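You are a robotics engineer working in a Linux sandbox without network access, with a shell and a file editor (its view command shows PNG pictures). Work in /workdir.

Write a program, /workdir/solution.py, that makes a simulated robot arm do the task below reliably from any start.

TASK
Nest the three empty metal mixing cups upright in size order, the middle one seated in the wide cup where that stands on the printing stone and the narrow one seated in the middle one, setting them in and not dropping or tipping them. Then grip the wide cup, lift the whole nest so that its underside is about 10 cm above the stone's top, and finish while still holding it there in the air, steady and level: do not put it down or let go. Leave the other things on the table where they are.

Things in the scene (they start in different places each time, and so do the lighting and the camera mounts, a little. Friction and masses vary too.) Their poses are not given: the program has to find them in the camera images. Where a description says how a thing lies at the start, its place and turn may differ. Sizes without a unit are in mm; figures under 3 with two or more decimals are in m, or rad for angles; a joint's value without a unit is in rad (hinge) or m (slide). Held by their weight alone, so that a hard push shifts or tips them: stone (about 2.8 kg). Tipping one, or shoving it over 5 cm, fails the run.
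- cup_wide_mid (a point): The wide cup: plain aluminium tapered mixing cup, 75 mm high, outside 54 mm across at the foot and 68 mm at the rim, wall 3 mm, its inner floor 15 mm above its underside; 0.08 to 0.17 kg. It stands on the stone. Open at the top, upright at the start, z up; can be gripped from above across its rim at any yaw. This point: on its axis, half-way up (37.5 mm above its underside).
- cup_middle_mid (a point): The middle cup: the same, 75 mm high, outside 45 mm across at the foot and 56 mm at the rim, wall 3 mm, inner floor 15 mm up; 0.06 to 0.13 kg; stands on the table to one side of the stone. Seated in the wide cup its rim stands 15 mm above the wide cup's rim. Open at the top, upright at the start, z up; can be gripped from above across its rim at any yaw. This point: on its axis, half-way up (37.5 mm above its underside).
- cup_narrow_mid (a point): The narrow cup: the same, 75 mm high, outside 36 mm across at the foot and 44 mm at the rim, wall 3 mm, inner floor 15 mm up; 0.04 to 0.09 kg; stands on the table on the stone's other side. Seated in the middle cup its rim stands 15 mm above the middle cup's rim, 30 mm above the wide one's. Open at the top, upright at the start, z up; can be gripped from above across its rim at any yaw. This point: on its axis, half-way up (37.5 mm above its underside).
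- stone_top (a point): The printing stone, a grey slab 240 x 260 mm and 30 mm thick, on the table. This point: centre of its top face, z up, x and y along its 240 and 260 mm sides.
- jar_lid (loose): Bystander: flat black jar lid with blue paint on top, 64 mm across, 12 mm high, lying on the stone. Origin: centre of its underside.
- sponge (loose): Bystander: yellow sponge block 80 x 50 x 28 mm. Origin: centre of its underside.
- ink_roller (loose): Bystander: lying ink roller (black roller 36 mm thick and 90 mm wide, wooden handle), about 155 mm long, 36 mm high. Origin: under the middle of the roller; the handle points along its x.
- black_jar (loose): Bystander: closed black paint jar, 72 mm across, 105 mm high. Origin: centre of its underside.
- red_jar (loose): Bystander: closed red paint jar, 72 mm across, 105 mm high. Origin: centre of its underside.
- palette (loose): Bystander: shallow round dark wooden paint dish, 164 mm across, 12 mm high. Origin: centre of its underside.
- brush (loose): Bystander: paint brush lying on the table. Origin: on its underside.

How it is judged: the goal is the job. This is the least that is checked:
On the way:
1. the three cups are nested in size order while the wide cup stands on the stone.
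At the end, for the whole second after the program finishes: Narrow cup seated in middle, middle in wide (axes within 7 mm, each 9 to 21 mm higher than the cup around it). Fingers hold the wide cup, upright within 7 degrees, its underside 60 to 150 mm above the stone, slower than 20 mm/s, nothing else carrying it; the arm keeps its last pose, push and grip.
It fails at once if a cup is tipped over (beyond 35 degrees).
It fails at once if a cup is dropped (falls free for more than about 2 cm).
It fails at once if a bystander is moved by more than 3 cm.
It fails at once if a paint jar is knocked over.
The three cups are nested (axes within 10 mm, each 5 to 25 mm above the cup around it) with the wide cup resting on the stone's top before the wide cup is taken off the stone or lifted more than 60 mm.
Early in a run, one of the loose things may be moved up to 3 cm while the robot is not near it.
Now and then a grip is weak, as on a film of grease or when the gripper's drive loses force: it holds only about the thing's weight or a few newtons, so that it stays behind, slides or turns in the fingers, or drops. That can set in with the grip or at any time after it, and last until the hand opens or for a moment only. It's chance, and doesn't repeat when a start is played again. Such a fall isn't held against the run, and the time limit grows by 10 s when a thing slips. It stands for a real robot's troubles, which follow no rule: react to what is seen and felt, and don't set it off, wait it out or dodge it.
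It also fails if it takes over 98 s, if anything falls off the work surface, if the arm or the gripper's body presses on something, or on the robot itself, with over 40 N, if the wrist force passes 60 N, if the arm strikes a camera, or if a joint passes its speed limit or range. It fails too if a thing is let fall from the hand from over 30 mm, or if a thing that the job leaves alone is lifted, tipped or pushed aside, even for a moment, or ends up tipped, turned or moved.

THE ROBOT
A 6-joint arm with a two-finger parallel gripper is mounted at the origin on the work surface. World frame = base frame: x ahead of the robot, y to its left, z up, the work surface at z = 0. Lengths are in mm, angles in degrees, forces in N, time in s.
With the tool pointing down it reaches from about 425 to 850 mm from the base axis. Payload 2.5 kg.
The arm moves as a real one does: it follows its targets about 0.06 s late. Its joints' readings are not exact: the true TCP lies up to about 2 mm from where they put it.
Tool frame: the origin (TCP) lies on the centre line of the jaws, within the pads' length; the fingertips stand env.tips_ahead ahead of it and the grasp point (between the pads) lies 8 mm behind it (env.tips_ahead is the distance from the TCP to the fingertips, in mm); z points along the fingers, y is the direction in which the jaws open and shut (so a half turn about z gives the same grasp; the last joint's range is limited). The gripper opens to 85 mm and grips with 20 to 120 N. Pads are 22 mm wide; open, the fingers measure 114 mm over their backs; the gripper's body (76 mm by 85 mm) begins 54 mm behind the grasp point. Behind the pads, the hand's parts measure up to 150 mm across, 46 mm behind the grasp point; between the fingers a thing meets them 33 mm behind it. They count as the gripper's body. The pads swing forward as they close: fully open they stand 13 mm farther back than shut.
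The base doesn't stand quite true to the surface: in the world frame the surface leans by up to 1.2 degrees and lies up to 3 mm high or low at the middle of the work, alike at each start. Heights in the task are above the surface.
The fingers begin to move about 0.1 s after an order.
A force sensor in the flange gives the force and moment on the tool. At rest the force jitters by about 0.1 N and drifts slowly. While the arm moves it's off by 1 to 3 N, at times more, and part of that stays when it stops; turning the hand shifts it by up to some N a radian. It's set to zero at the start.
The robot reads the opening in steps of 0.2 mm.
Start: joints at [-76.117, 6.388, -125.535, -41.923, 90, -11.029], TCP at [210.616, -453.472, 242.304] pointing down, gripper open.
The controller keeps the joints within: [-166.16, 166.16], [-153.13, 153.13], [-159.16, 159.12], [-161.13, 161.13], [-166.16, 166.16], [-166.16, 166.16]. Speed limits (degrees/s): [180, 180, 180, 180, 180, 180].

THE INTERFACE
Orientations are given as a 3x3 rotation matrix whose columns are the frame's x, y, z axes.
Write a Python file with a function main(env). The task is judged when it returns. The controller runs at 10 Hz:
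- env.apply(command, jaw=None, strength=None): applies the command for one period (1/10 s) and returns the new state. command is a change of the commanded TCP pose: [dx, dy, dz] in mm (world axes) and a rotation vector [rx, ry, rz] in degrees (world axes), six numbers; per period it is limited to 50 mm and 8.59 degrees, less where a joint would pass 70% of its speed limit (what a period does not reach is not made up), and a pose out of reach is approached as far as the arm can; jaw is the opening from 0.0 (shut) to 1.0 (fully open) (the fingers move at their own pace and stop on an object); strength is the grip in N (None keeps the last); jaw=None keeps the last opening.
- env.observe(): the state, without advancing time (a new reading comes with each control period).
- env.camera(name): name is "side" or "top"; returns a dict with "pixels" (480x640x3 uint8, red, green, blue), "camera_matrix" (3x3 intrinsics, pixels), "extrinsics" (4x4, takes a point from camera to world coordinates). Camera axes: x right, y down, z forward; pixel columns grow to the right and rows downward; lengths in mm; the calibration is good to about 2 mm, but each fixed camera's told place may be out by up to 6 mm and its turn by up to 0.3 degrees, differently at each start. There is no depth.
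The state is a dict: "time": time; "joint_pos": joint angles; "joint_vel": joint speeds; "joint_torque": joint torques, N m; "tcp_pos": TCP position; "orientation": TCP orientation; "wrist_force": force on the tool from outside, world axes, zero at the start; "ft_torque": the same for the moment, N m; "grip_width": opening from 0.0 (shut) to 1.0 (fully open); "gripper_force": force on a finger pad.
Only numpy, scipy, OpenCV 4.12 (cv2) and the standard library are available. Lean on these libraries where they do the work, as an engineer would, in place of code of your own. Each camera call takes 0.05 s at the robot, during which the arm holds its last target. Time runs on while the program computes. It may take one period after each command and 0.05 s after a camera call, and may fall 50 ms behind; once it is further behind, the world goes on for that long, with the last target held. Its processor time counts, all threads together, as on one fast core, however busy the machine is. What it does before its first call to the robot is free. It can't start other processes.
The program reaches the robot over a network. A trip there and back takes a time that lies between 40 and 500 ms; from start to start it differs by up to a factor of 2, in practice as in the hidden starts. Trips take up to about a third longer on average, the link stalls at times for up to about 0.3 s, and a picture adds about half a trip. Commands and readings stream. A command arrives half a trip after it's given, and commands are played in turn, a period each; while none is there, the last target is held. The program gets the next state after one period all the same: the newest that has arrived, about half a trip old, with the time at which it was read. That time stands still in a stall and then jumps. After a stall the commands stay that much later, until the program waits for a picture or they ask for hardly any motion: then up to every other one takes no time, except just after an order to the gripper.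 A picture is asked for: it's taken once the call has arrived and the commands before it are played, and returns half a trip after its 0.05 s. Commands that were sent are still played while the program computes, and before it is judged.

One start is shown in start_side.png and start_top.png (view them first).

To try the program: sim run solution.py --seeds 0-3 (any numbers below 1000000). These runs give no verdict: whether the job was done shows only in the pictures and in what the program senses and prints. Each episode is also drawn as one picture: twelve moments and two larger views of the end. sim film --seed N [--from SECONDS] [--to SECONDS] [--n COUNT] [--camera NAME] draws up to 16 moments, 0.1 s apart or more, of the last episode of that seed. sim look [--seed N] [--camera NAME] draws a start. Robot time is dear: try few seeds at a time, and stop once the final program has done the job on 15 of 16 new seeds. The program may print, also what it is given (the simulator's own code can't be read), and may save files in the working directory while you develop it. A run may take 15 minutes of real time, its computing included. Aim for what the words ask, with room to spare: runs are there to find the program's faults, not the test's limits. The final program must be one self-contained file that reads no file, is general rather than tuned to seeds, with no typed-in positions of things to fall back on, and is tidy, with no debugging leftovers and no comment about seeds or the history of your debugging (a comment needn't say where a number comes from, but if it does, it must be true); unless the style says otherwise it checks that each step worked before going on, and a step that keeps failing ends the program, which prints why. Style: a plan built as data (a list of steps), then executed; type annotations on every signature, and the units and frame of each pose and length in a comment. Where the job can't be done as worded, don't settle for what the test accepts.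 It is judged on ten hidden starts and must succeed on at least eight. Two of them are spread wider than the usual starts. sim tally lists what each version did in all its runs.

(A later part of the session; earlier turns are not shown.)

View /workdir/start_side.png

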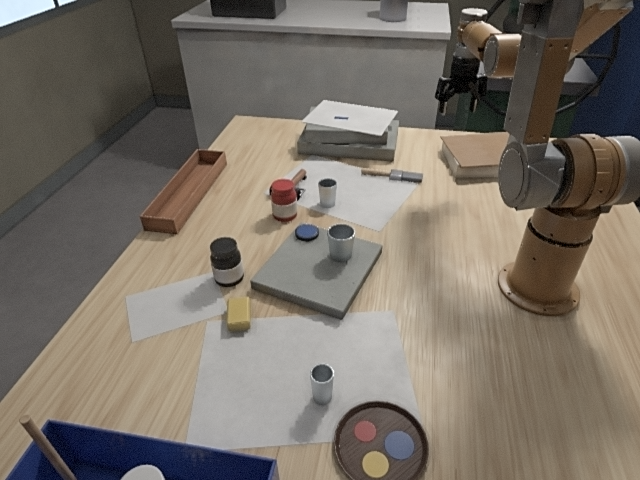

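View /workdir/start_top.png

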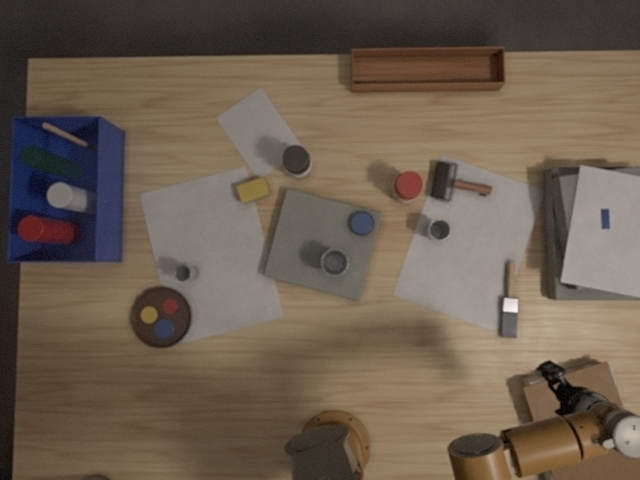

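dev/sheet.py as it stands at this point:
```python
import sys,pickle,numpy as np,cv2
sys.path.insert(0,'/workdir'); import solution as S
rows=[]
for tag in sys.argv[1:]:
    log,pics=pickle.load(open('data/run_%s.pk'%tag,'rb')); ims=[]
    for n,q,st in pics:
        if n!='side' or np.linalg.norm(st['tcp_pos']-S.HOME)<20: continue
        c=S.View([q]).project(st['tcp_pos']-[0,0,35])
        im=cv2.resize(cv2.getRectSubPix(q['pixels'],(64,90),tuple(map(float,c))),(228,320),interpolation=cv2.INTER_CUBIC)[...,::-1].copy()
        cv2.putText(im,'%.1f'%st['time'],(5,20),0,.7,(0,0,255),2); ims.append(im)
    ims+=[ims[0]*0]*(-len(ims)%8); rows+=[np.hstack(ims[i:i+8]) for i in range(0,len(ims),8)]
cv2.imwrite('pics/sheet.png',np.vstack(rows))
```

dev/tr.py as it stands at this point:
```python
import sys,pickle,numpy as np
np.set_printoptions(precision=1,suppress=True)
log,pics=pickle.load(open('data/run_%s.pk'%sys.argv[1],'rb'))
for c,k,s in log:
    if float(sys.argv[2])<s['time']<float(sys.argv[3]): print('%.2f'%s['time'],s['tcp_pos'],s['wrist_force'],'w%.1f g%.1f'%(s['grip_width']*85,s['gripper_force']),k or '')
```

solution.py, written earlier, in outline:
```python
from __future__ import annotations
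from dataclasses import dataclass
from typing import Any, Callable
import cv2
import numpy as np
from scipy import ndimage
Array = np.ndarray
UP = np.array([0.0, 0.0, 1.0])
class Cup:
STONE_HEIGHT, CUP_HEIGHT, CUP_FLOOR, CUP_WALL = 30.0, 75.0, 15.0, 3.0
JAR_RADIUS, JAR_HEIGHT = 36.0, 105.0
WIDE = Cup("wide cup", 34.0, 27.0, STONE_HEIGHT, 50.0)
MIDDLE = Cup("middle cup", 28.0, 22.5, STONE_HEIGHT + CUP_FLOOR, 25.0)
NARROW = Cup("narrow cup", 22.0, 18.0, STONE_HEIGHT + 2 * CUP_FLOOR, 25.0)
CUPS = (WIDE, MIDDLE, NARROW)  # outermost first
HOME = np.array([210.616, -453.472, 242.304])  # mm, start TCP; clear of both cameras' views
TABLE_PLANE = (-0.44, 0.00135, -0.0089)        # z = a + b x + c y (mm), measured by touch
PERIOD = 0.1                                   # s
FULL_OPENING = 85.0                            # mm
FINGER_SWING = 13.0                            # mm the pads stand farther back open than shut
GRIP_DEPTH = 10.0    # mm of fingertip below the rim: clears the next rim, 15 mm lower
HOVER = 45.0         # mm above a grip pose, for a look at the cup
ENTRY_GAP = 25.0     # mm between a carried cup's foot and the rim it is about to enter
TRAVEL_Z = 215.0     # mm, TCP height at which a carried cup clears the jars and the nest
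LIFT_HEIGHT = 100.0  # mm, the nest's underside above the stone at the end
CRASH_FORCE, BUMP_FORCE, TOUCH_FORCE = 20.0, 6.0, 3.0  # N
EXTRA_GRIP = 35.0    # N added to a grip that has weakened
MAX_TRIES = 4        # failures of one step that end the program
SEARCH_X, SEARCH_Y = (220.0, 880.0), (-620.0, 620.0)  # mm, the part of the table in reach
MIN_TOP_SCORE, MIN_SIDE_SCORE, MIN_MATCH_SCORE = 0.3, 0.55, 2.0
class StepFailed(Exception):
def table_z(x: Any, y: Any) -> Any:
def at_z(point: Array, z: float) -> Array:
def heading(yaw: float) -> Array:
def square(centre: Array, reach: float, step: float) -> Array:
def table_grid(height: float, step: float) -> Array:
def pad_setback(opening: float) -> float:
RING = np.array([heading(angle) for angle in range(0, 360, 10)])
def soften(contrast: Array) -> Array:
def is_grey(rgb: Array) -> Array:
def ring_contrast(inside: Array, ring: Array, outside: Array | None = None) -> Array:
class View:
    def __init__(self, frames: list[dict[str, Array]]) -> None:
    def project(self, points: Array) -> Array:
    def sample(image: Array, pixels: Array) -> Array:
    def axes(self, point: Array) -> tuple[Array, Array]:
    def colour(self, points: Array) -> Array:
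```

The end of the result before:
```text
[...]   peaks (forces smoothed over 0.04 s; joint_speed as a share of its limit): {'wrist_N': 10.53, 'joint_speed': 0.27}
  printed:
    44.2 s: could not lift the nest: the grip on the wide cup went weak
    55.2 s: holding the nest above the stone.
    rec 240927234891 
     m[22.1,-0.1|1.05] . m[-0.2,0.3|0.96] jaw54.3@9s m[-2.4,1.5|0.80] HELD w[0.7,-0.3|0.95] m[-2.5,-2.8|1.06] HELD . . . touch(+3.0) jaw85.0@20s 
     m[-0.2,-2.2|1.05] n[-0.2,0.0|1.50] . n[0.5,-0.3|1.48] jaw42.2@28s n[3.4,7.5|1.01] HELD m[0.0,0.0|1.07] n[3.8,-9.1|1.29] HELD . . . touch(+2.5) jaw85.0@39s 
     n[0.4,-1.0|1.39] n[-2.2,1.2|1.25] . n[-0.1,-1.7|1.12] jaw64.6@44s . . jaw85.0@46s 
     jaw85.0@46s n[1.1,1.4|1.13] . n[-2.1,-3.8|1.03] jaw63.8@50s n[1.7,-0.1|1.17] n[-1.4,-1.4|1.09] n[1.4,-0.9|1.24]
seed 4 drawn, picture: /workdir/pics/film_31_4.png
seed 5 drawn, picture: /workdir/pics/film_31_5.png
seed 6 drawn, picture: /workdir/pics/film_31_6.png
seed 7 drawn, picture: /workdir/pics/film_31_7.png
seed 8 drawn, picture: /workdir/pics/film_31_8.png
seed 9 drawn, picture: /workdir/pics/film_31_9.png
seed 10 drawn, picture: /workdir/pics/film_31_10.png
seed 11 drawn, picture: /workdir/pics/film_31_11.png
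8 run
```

```bash
cd /workdir; python3 dev/sheet.py 235400376250 235690699203; cp pics/sheet.png pics/sheetA.png;  python3 dev/sheet.py 240927234891 170551037455; python3 dev/tr.py 235400376250 7.5 13.5;
```

View /workdir/pics/sheetA.png

View /workdir/pics/sheet.png

```text
7.51 [ 519.  -179.4   73.5] [-1.4 -1.   0.4] w65.9 g0.4 {'jaw': 0.0, 'strength': 25.0}
7.60 [ 519.3 -179.4   73.7] [-5.5  4.  15. ] w52.9 g25.9 {'jaw': 0.0, 'strength': 25.0}
7.71 [ 519.5 -179.5   73.9] [-0.4 -0.8  0.2] w52.7 g26.6 {'jaw': 0.0, 'strength': 25.0}
7.82 [ 519.5 -179.4   73.9] [-0.7 -0.1  1.6] w52.7 g26.7 {'jaw': 0.0, 'strength': 25.0}
7.91 [ 519.5 -179.4   73.9] [-0.5 -0.2  1.5] w52.7 g26.7 {'jaw': 0.0, 'strength': 25.0}
8.01 [ 519.5 -179.5   73.9] [-0.5 -0.2  1.7] w52.7 g26.7 {'jaw': 0.0, 'strength': 25.0}
8.11 [ 519.5 -179.5   73.9] [-0.6 -0.3  1.6] w52.7 g26.7 {'jaw': 0.0, 'strength': 25.0}
8.22 [ 519.5 -179.4   73.9] [-0.6 -0.2  1.7] w52.7 g26.7 
8.32 [ 519.5 -179.4   73.9] [-0.9 -0.4  2.1] w52.7 g26.7 
8.40 [ 518.9 -179.2   73.9] [-0.4 -0.6 -1.5] w52.7 g26.5 
8.52 [ 519.1 -179.3   78.1] [-0.8 -0.9 -0.5] w52.7 g26.5 
8.62 [ 519.4 -179.4   83.5] [-0.7 -0.3 -1.1] w52.7 g26.5 
8.72 [ 519.5 -179.5   87.6] [-0.7 -0.2 -0.7] w52.7 g26.5 
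8.81 [ 519.4 -179.5   89. ] [-0.2 -0.7 -1. ] w52.7 g26.5 
8.92 [ 519.  -179.3   88.7] [-0.3 -0.8 -1.5] w52.7 g26.5 
9.23 [ 519.1 -179.3   88.7] [-0.2 -1.2 -1.4] w52.7 g26.5 
9.35 [ 518.9 -179.2   88.7] [-0.1 -0.8 -1.7] w52.7 g26.1 
9.46 [ 518.  -178.8   91.5] [-0.6 -1.3 -2.7] w53.7 g6.7 
9.57 [ 517.9 -178.7  102.8] [-0.7 -1.4 -1.7] w52.4 g29.1 {'strength': 60.0}
9.65 [ 519.  -179.   114.8] [-1.6 -0.2  0.8] w50.8 g62.3 
9.74 [ 519.6 -179.9  116.5] [-0.3 -1.  -0.4] w50.8 g62.4 
9.86 [ 519.  -179.5  112. ] [-0.2 -2.   0.4] w50.8 g62.4 
9.95 [ 518.9 -179.2  107.4] [ 0.3 -0.9 -1.6] w50.8 g62.4 
10.07 [ 518.5 -179.   104.4] [-0.7 -0.7 -1.6] w50.8 g62.4 
10.15 [ 519.  -179.3  105. ] [-0.8 -1.2 -1.1] w50.8 g62.4 
10.24 [ 519.1 -179.4  104.9] [-0.2 -1.  -0.9] w50.8 g62.4 
10.33 [ 519.2 -179.4  104.2] [-0.4 -0.9 -1.2] w50.8 g62.4 
10.47 [ 519.1 -179.4  103. ] [-0.7 -0.4 -1.3] w50.8 g62.4 
10.55 [ 519.  -179.4  102.3] [-0.6 -0.8 -1. ] w50.8 g62.4 
10.67 [ 519.1 -179.4  101.3] [-0.5 -1.  -1.3] w50.8 g62.4 
10.76 [ 519.  -179.4  100.6] [-0.5 -1.2 -0.5] w50.8 g62.4 
10.86 [ 519.  -179.4   99.8] [-0.5 -0.9 -0.4] w50.8 g62.4 
10.96 [ 519.1 -179.4   99.1] [-0.3 -0.7 -0.7] w50.8 g62.4 
11.06 [ 519.  -179.4   98.2] [-0.6 -0.7 -1.1] w50.8 g62.4 
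11.15 [ 519.1 -179.4   97.5] [-0.8 -1.  -0.9] w50.8 g62.4 
11.25 [ 519.1 -179.4   96.7] [-0.4 -1.  -0.9] w50.8 g62.4 
11.36 [ 519.  -179.4   95.8] [-0.7 -1.3 -0.7] w50.8 g62.4 
11.46 [ 519.  -179.3   95. ] [-0.1 -1.1 -0.7] w50.8 g62.4 
11.57 [ 519.1 -179.4   94.3] [-0.9 -1.2 -1.1] w50.8 g62.4 
11.65 [ 519.1 -179.4   93.7] [-0.8 -1.3 -1. ] w50.8 g62.4 
11.76 [ 519.1 -179.4   92.8] [-0.5 -0.9 -1.5] w50.8 g62.4 
11.87 [ 519.1 -179.4   91.9] [-0.7 -1.3 -0.5] w50.8 g62.4 
11.96 [ 519.1 -179.4   91.2] [-0.3 -1.2 -0.8] w50.8 g62.4 
12.07 [ 519.1 -179.4   90.3] [-0.6 -1.3 -1.3] w50.8 g62.4 
12.12 [ 519.  -179.4   89.9] [-0.6 -0.5 -1.4] w50.8 g62.4 
12.25 [ 519.  -179.3   88.8] [-0.2 -1.  -1.2] w50.8 g62.4 
12.35 [ 519.  -179.3   88. ] [-0.2 -0.9 -0.5] w50.8 g62.4 
12.47 [ 519.  -179.3   87. ] [-0.8 -0.6 -0.8] w50.8 g62.4 
12.56 [ 518.9 -179.3   86.3] [-0.2 -1.1 -1. ] w50.8 g62.4 
12.65 [ 518.9 -179.3   85.5] [-0.4 -1.1 -0.9] w50.8 g62.4 
12.75 [ 518.9 -179.3   84.7] [-0.4 -1.3 -0.9] w50.8 g62.4 
12.86 [ 518.9 -179.2   83.9] [-0.5 -1.3 -0.8] w50.8 g62.4 
12.96 [ 518.9 -179.1   83. ] [-0.2 -1.  -0.3] w50.8 g62.4 
13.06 [ 518.9 -179.1   82.2] [-0.3 -1.1 -0.8] w50.8 g62.4 
13.16 [ 518.9 -179.1   81.4] [-0.8 -1.3 -0.6] w50.8 g62.4 
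13.26 [ 518.8 -179.1   80.6] [-0.4 -1.7 -0.9] w50.8 g62.4 
13.36 [ 519.2 -179.2   80.2] [-1.3 -0.3  2.2] w50.8 g62.8 
13.45 [ 519.6 -179.4   80. ] [-1.5  0.4  4.5] w50.8 g63.1
```

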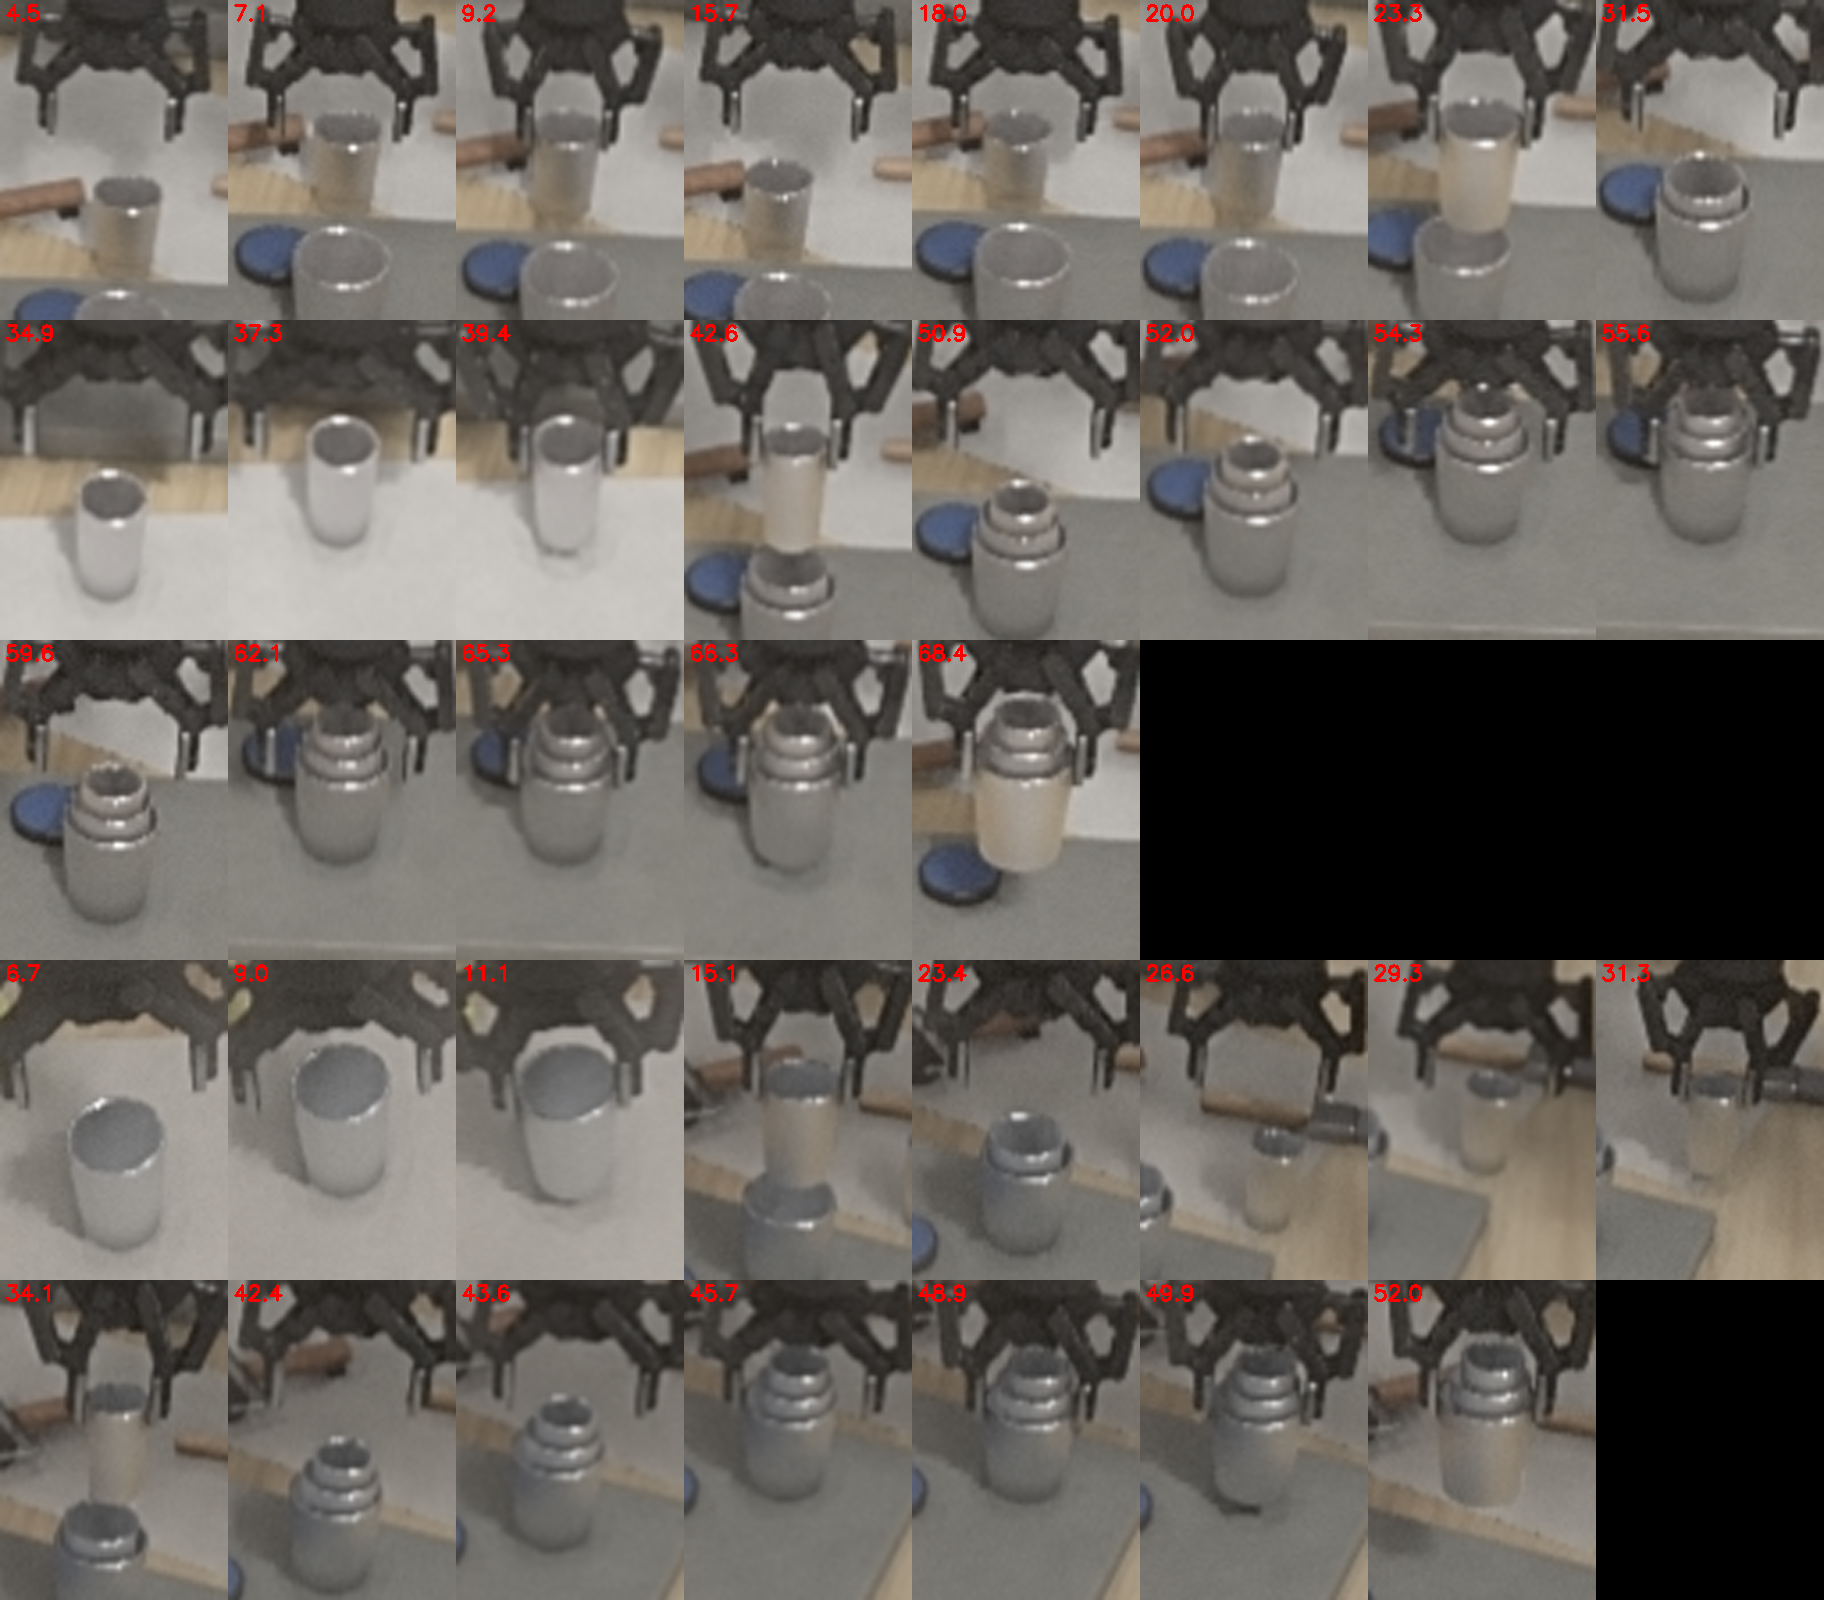

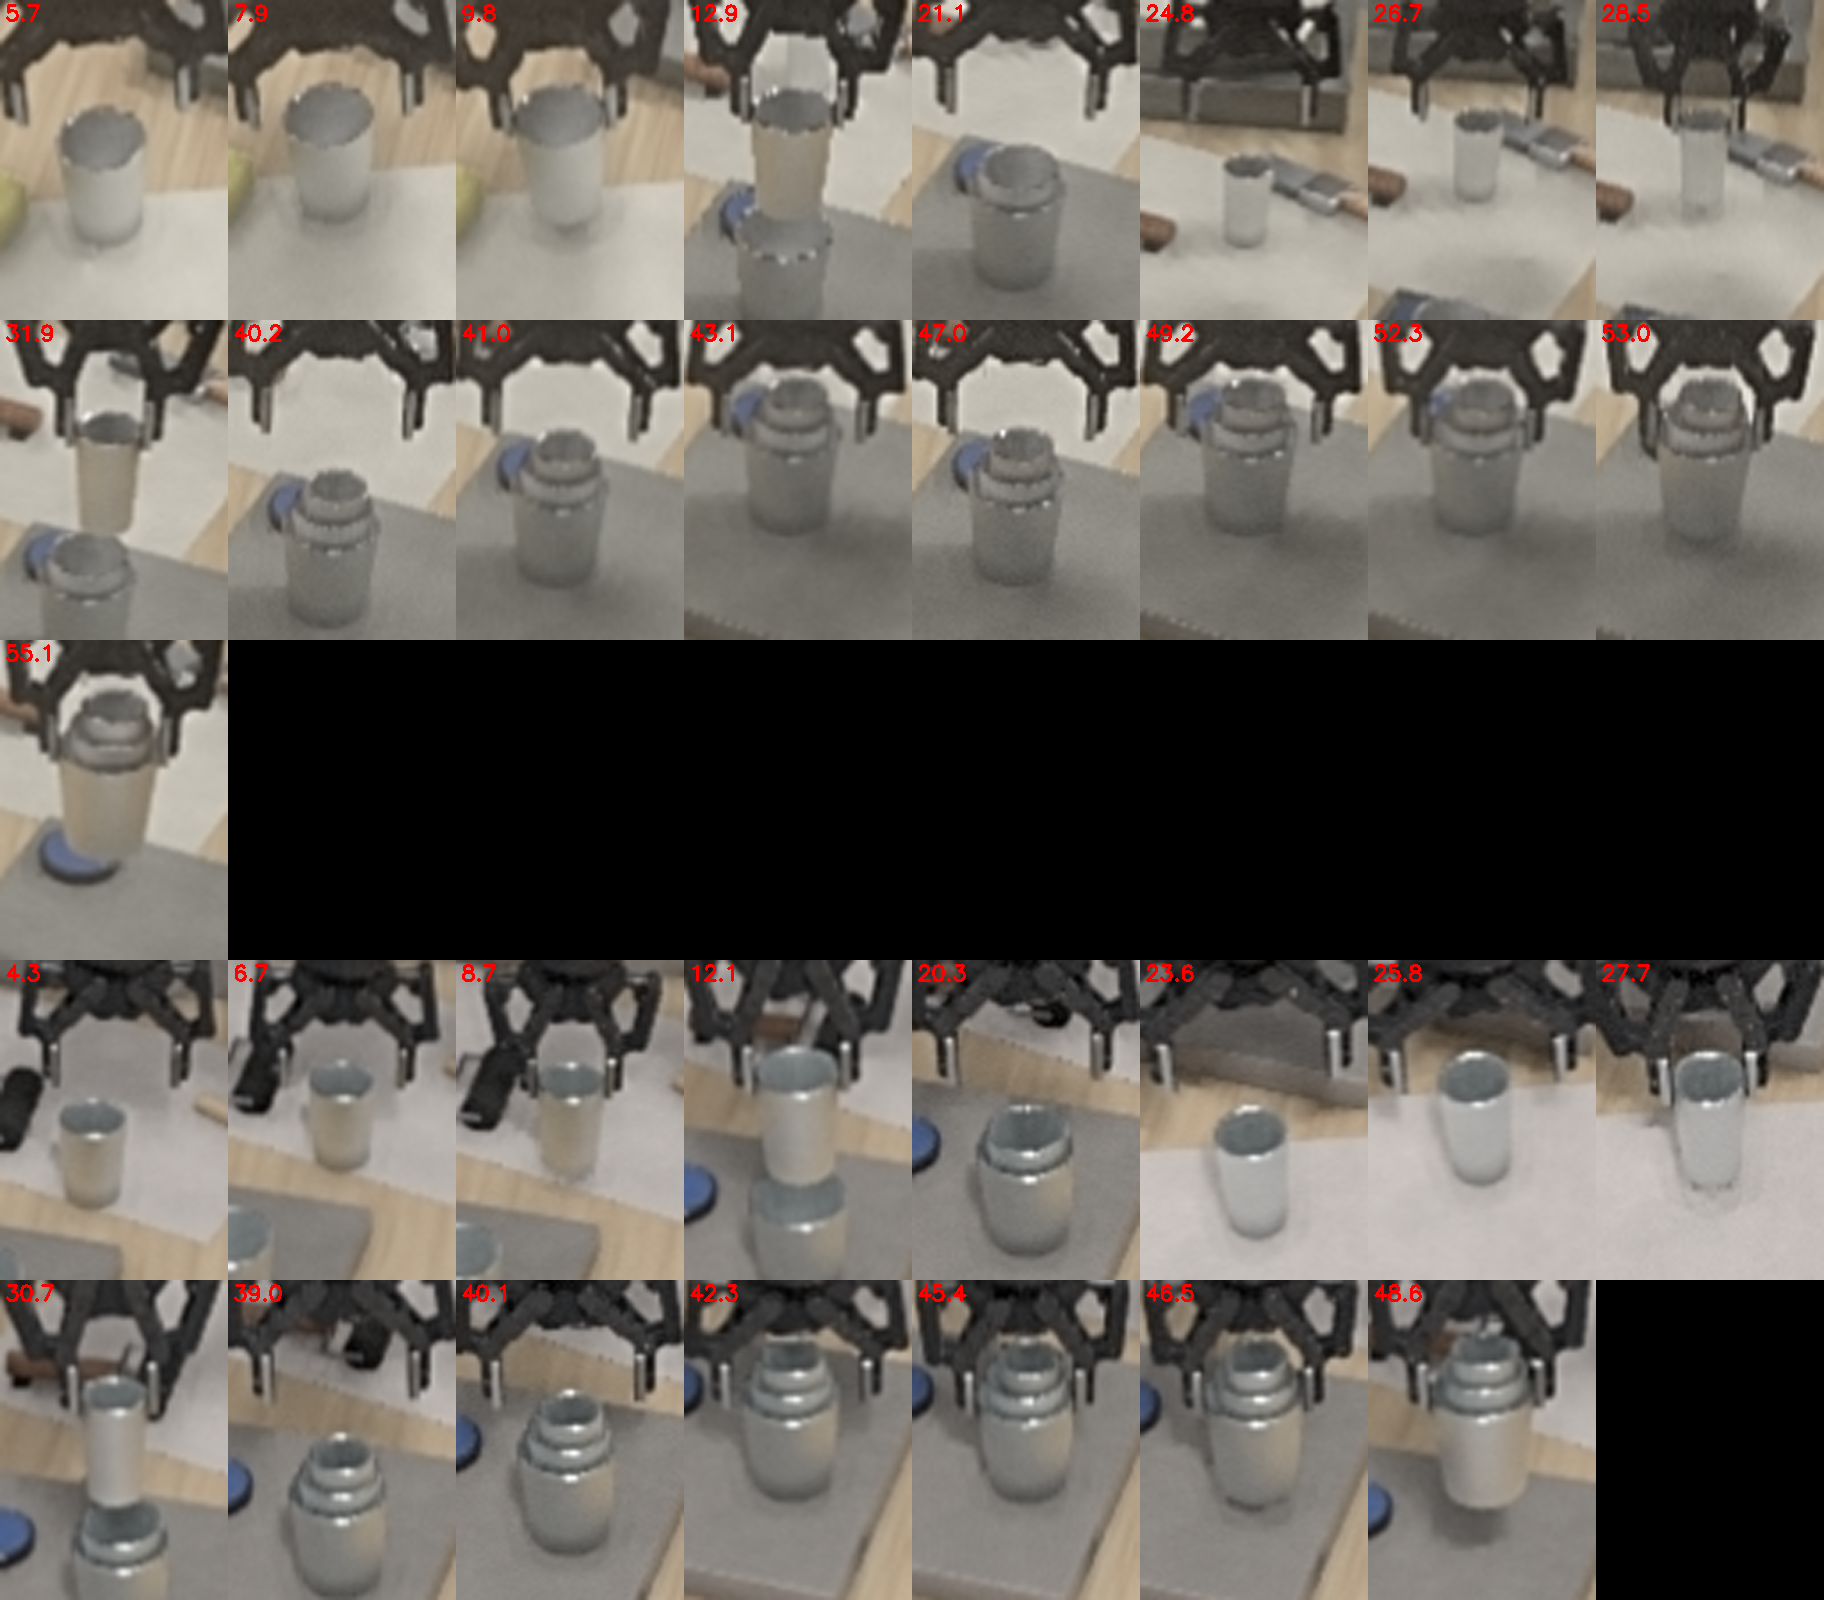

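```bash
cd /workdir; cat > dev/sym.py <<'E'
import sys,pickle,glob,numpy as np,cv2
sys.path.insert(0,'/workdir'); import solution as S
def hand(side,tcp):
    across=side.axes(tcp)[1]
    s=np.arange(-100,100.1,.5); z=np.arange(10,80,2.)
    im=side.sample(side.log_grey,side.project(tcp+s[None,:,None]*across+z[:,None,None]*S.UP))
    g=S.soften((im[:,6:]-im[:,:-6])/3); n=g.shape[1]//2
    sh=np.arange(-32,33); k=np.arange(30,160)
    sc=np.array([-(g[:,n+d+k]*g[:,n+d-k]).mean()/ (g[:,n+d+np.r_[k,-k]]**2).mean() for d in sh])
    b=sc.argmax(); return sh[b]*.5,sc[b],sc[abs(sh-sh[b])>6].max()
for f in sorted(glob.glob('data/run_*.pk')):
    log,pics=pickle.load(open(f,'rb')); o=[];Q=[]
    for n,q,st in pics:
        if n!='side' or np.linalg.norm(st['tcp_pos']-S.HOME)<20: continue
        d,a,b=hand(S.View([q]),st['tcp_pos']); o.append('%5.1f'%d); Q.append((a,b))
    Q=np.array(Q); print(f[9:14],' '.join(o),'min %.2f second %.2f'%(Q[:,0].min(),Q[:,1].max()))
E
python3 dev/sym.py
```

```text
17053  -3.0  -3.0  -3.0  -1.5  -2.0  -1.5  -1.5  -1.5  -1.5  -2.0  -2.0  -2.0  -2.0  -2.0  -2.5  -2.5  -2.0 min 0.80 second 0.19
17055   0.0   0.0   0.0  -0.5  -0.5  -1.0  -1.0  -1.0  -0.5  -1.0  -0.5  -0.5  -1.0  -0.5  -0.5 min 0.49 second 0.21
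17060   0.5   1.0   0.5   2.0   1.5   2.0   2.0   2.0   1.5   1.5   1.5   1.5   1.0   1.5   1.5 min 0.60 second 0.18
17062  -2.5  -2.5  -2.5  -1.5  -1.5  -1.0  -1.0  -1.0  -2.0  -1.5  -1.5  -1.5  -1.5  -1.5  -1.5 min 0.58 second 0.23
23231  -4.0  -4.0  -4.0  -4.0  -4.5  -5.0  -5.0  -4.5  -4.5  -4.5  -4.5  -4.5  -5.0  -4.5  -4.5 min 0.54 second 0.24
23540   4.5   4.0   4.0   4.5   4.0   4.0   3.5   3.0   2.0   2.0   2.0   3.5   3.0   3.0   3.0   3.0   3.5   3.0   3.0   3.0   3.0 min 0.59 second 0.21
23569   0.0   0.0   0.0  -0.5  -1.0  -1.0  -1.0  -1.5  -0.5  -1.0  -1.0  -1.0  -1.0  -1.0  -0.5 min 0.63 second 0.29
24092   4.5   4.0   4.0   5.5   5.0   6.5   6.5   7.0   5.5   5.0   5.5   5.0   5.5   5.0   5.0   5.0   5.5 min 0.62 second 0.17
96112   5.0   5.0   5.0   4.0   4.0   2.5   2.5   2.5   3.5   4.0   4.0   4.0   4.0   4.0   4.0 min 0.48 second 0.13
96112   2.5   2.5   2.5   1.0   1.0  -1.5  -1.5  -1.0   1.0   1.0   0.5   0.5   0.5   0.5   1.0 min 0.56 second 0.19
96115  -5.0  -5.0  -5.0  -4.5  -5.0  -5.0  -5.0  -4.5  -4.5  -5.0  -5.0  -5.0  -5.0  -5.0  -5.0 min 0.51 second 0.20
96118  -2.5  -3.0  -3.0  -2.0  -2.5  -2.0  -2.0  -2.0  -2.0  -2.5  -2.5  -2.5  -3.0  -3.0  -2.5 -12.0 -13.0 -12.5 -11.0 min 0.27 second 0.18
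```

```bash
cd /workdir; cat > dev/nest.py <<'E'
import sys,pickle,glob,numpy as np,cv2
sys.path.insert(0,'/workdir'); import solution as S
exec(open('dev/sym.py').read().split("for f in")[0])
def rimsc(v,cup,C,near):
    pixels=v.project(C[:,None]+S.RING*(cup.rim_radius-1.5)); o=pixels[len(pixels)//2]
    t=np.roll(o,-1,0)-np.roll(o,1,0); n=np.stack([-t[:,1],t[:,0]],1); n*=1.6/np.linalg.norm(n,axis=1,keepdims=True)
    c=S.ring_contrast(*(v.sample(v.log_grey,pixels+s*n) for s in(-1,0,1)))
    w=S.RING@v.axes(C[0])[0]<near
    return c[:,w].mean(1)
for f in sorted(glob.glob('data/run_*.pk')):
    log,pics=pickle.load(open(f,'rb')); P=[(S.View([q]),st['tcp_pos']) for n,q,st in pics if n=='side' and np.linalg.norm(st['tcp_pos']-S.HOME)>20]
    if len(P)!=15: continue
    o=[]; z0=S.table_z(*P[3][1][:2])+105
    for i in (3,4,8,9,10,11,12,13,14):
        v,t=P[i]; al,ac=v.axes(t); d=hand(v,t)[0]
        g=S.at_z(P[3][1],z0) if i<12 else t+[0,0,z0-P[12][1][2]]
        g=g+ac*d
        p,s=S.best_point(lambda C:rimsc(v,S.WIDE,C,2 if i==3 else 0.1)+v.outline_score(S.WIDE,C),g,15)
        o.append('(%4.1f,%4.1f|%.2f)'%((p-g)@al,(p-g)@ac,s))
    h=[]
    for cup,I in((S.MIDDLE,(1,2,3)),(S.NARROW,(6,7,8))):
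        for i in I:
            v,t=P[i]; al,ac=v.axes(t); g=t-S.UP*(1-S.pad_setback(2*cup.rim_radius))+ac*hand(v,t)[0]
            fn=lambda C:rimsc(v,cup,C,2)+v.outline_score(cup,C)
            if i==I[0]: p,s=S.best_point(fn,g,18); r=(p-g)@al; h.append('| %4.1f:'%r)
            else:
                k=np.arange(-18,18,.25); h.append('%4.1f'%k[fn(g+np.outer(k+r,al)).argmax()])
    print(f[9:14],' '.join(o),' '.join(h))
E
python3 dev/nest.py
```

```text
17055 (-3.5, 0.5|0.87) (-2.6,-1.2|1.40) (-2.4,-0.5|1.38) (-2.8,-0.9|1.31) (-2.9,-1.4|1.31) (-2.7,-0.5|1.35) (-1.5,-2.2|1.18) (-1.8,-3.7|1.14) (-2.8,-2.5|1.08) | -3.4: -3.8 -0.8 | -2.6: -1.2 -3.5
17060 (-5.6,-1.5|1.17) (-6.3,-1.4|1.39) (-6.3,-1.1|1.37) (-6.1,-1.4|1.35) (-6.3,-1.4|1.37) (-6.3,-1.2|1.36) (-5.2,-2.1|1.21) (-4.4,-2.0|1.33) (-5.6,-1.5|1.22) | -4.6: -2.0 -2.8 | -0.6: -2.5 -4.0
17062 (-1.7, 0.1|0.91) (-4.3,-0.6|1.10) (-3.5, 0.1|1.12) (-4.1,-0.6|1.10) (-4.1,-1.4|1.07) (16.6, 0.1|1.16) (-2.9, 4.5|1.05) (-1.9,-4.4|1.08) (-2.4, 1.2|1.00) | -4.0: -0.8  8.2 | -5.7:  0.0  1.0
23231 ( 1.9,-1.2|0.88) ( 0.5,-0.1|1.23) ( 0.5,-0.3|1.25) ( 0.5,-0.3|1.19) ( 0.2,-0.0|1.16) (-0.2, 0.0|1.05) ( 2.1, 2.8|0.81) (-1.3, 1.7|0.92) ( 1.7, 1.8|0.92) | -0.3: -1.5  3.2 |  2.8:  0.0 -4.5
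23569 (-6.5, 2.7|1.02) (-8.0, 5.2|1.30) (-8.3, 4.9|1.28) (-6.8, 2.5|1.16) (-7.0, 2.5|1.18) (-6.2, 0.6|1.14) (-7.4,-4.0|1.08) (-7.9,-4.0|1.04) (-7.0,-4.6|1.14) | -5.3:  0.0 -5.5 | -8.5: -2.2  3.0
96112 (-1.2, 0.2|1.39) (-3.0, 0.4|1.62) (-2.4, 0.8|1.67) (-2.8, 0.1|1.58) (-3.0, 0.2|1.57) (-3.4,-0.6|1.47) (-1.3, 1.2|1.31) (-2.8, 0.1|1.20) (-5.4,-1.0|1.22) |  0.8: -2.2 -3.0 | -3.1:  0.5  1.0
96112 (-3.3, 1.8|1.11) (-3.3, 1.8|1.27) (-3.6, 1.6|1.25) (-3.9, 0.9|1.27) (-4.0, 2.2|1.21) (-4.8, 2.5|1.14) (-2.1, 1.2|0.96) (-2.8, 2.3|1.06) (-5.9, 0.9|1.06) | -4.8:  1.2  4.5 | -1.4: -0.2 -2.0
96115 (-1.8, 1.3|1.27) (-2.5, 2.1|1.44) (-2.5, 1.9|1.45) (-2.9, 2.5|1.44) (-3.2, 2.3|1.45) (-2.4, 2.4|1.49) (-2.8,-0.3|1.43) (-0.7,-2.9|1.14) (-3.2, 2.0|1.25) | -3.3: -4.0 -0.2 | -0.1: -0.8 -3.2
```

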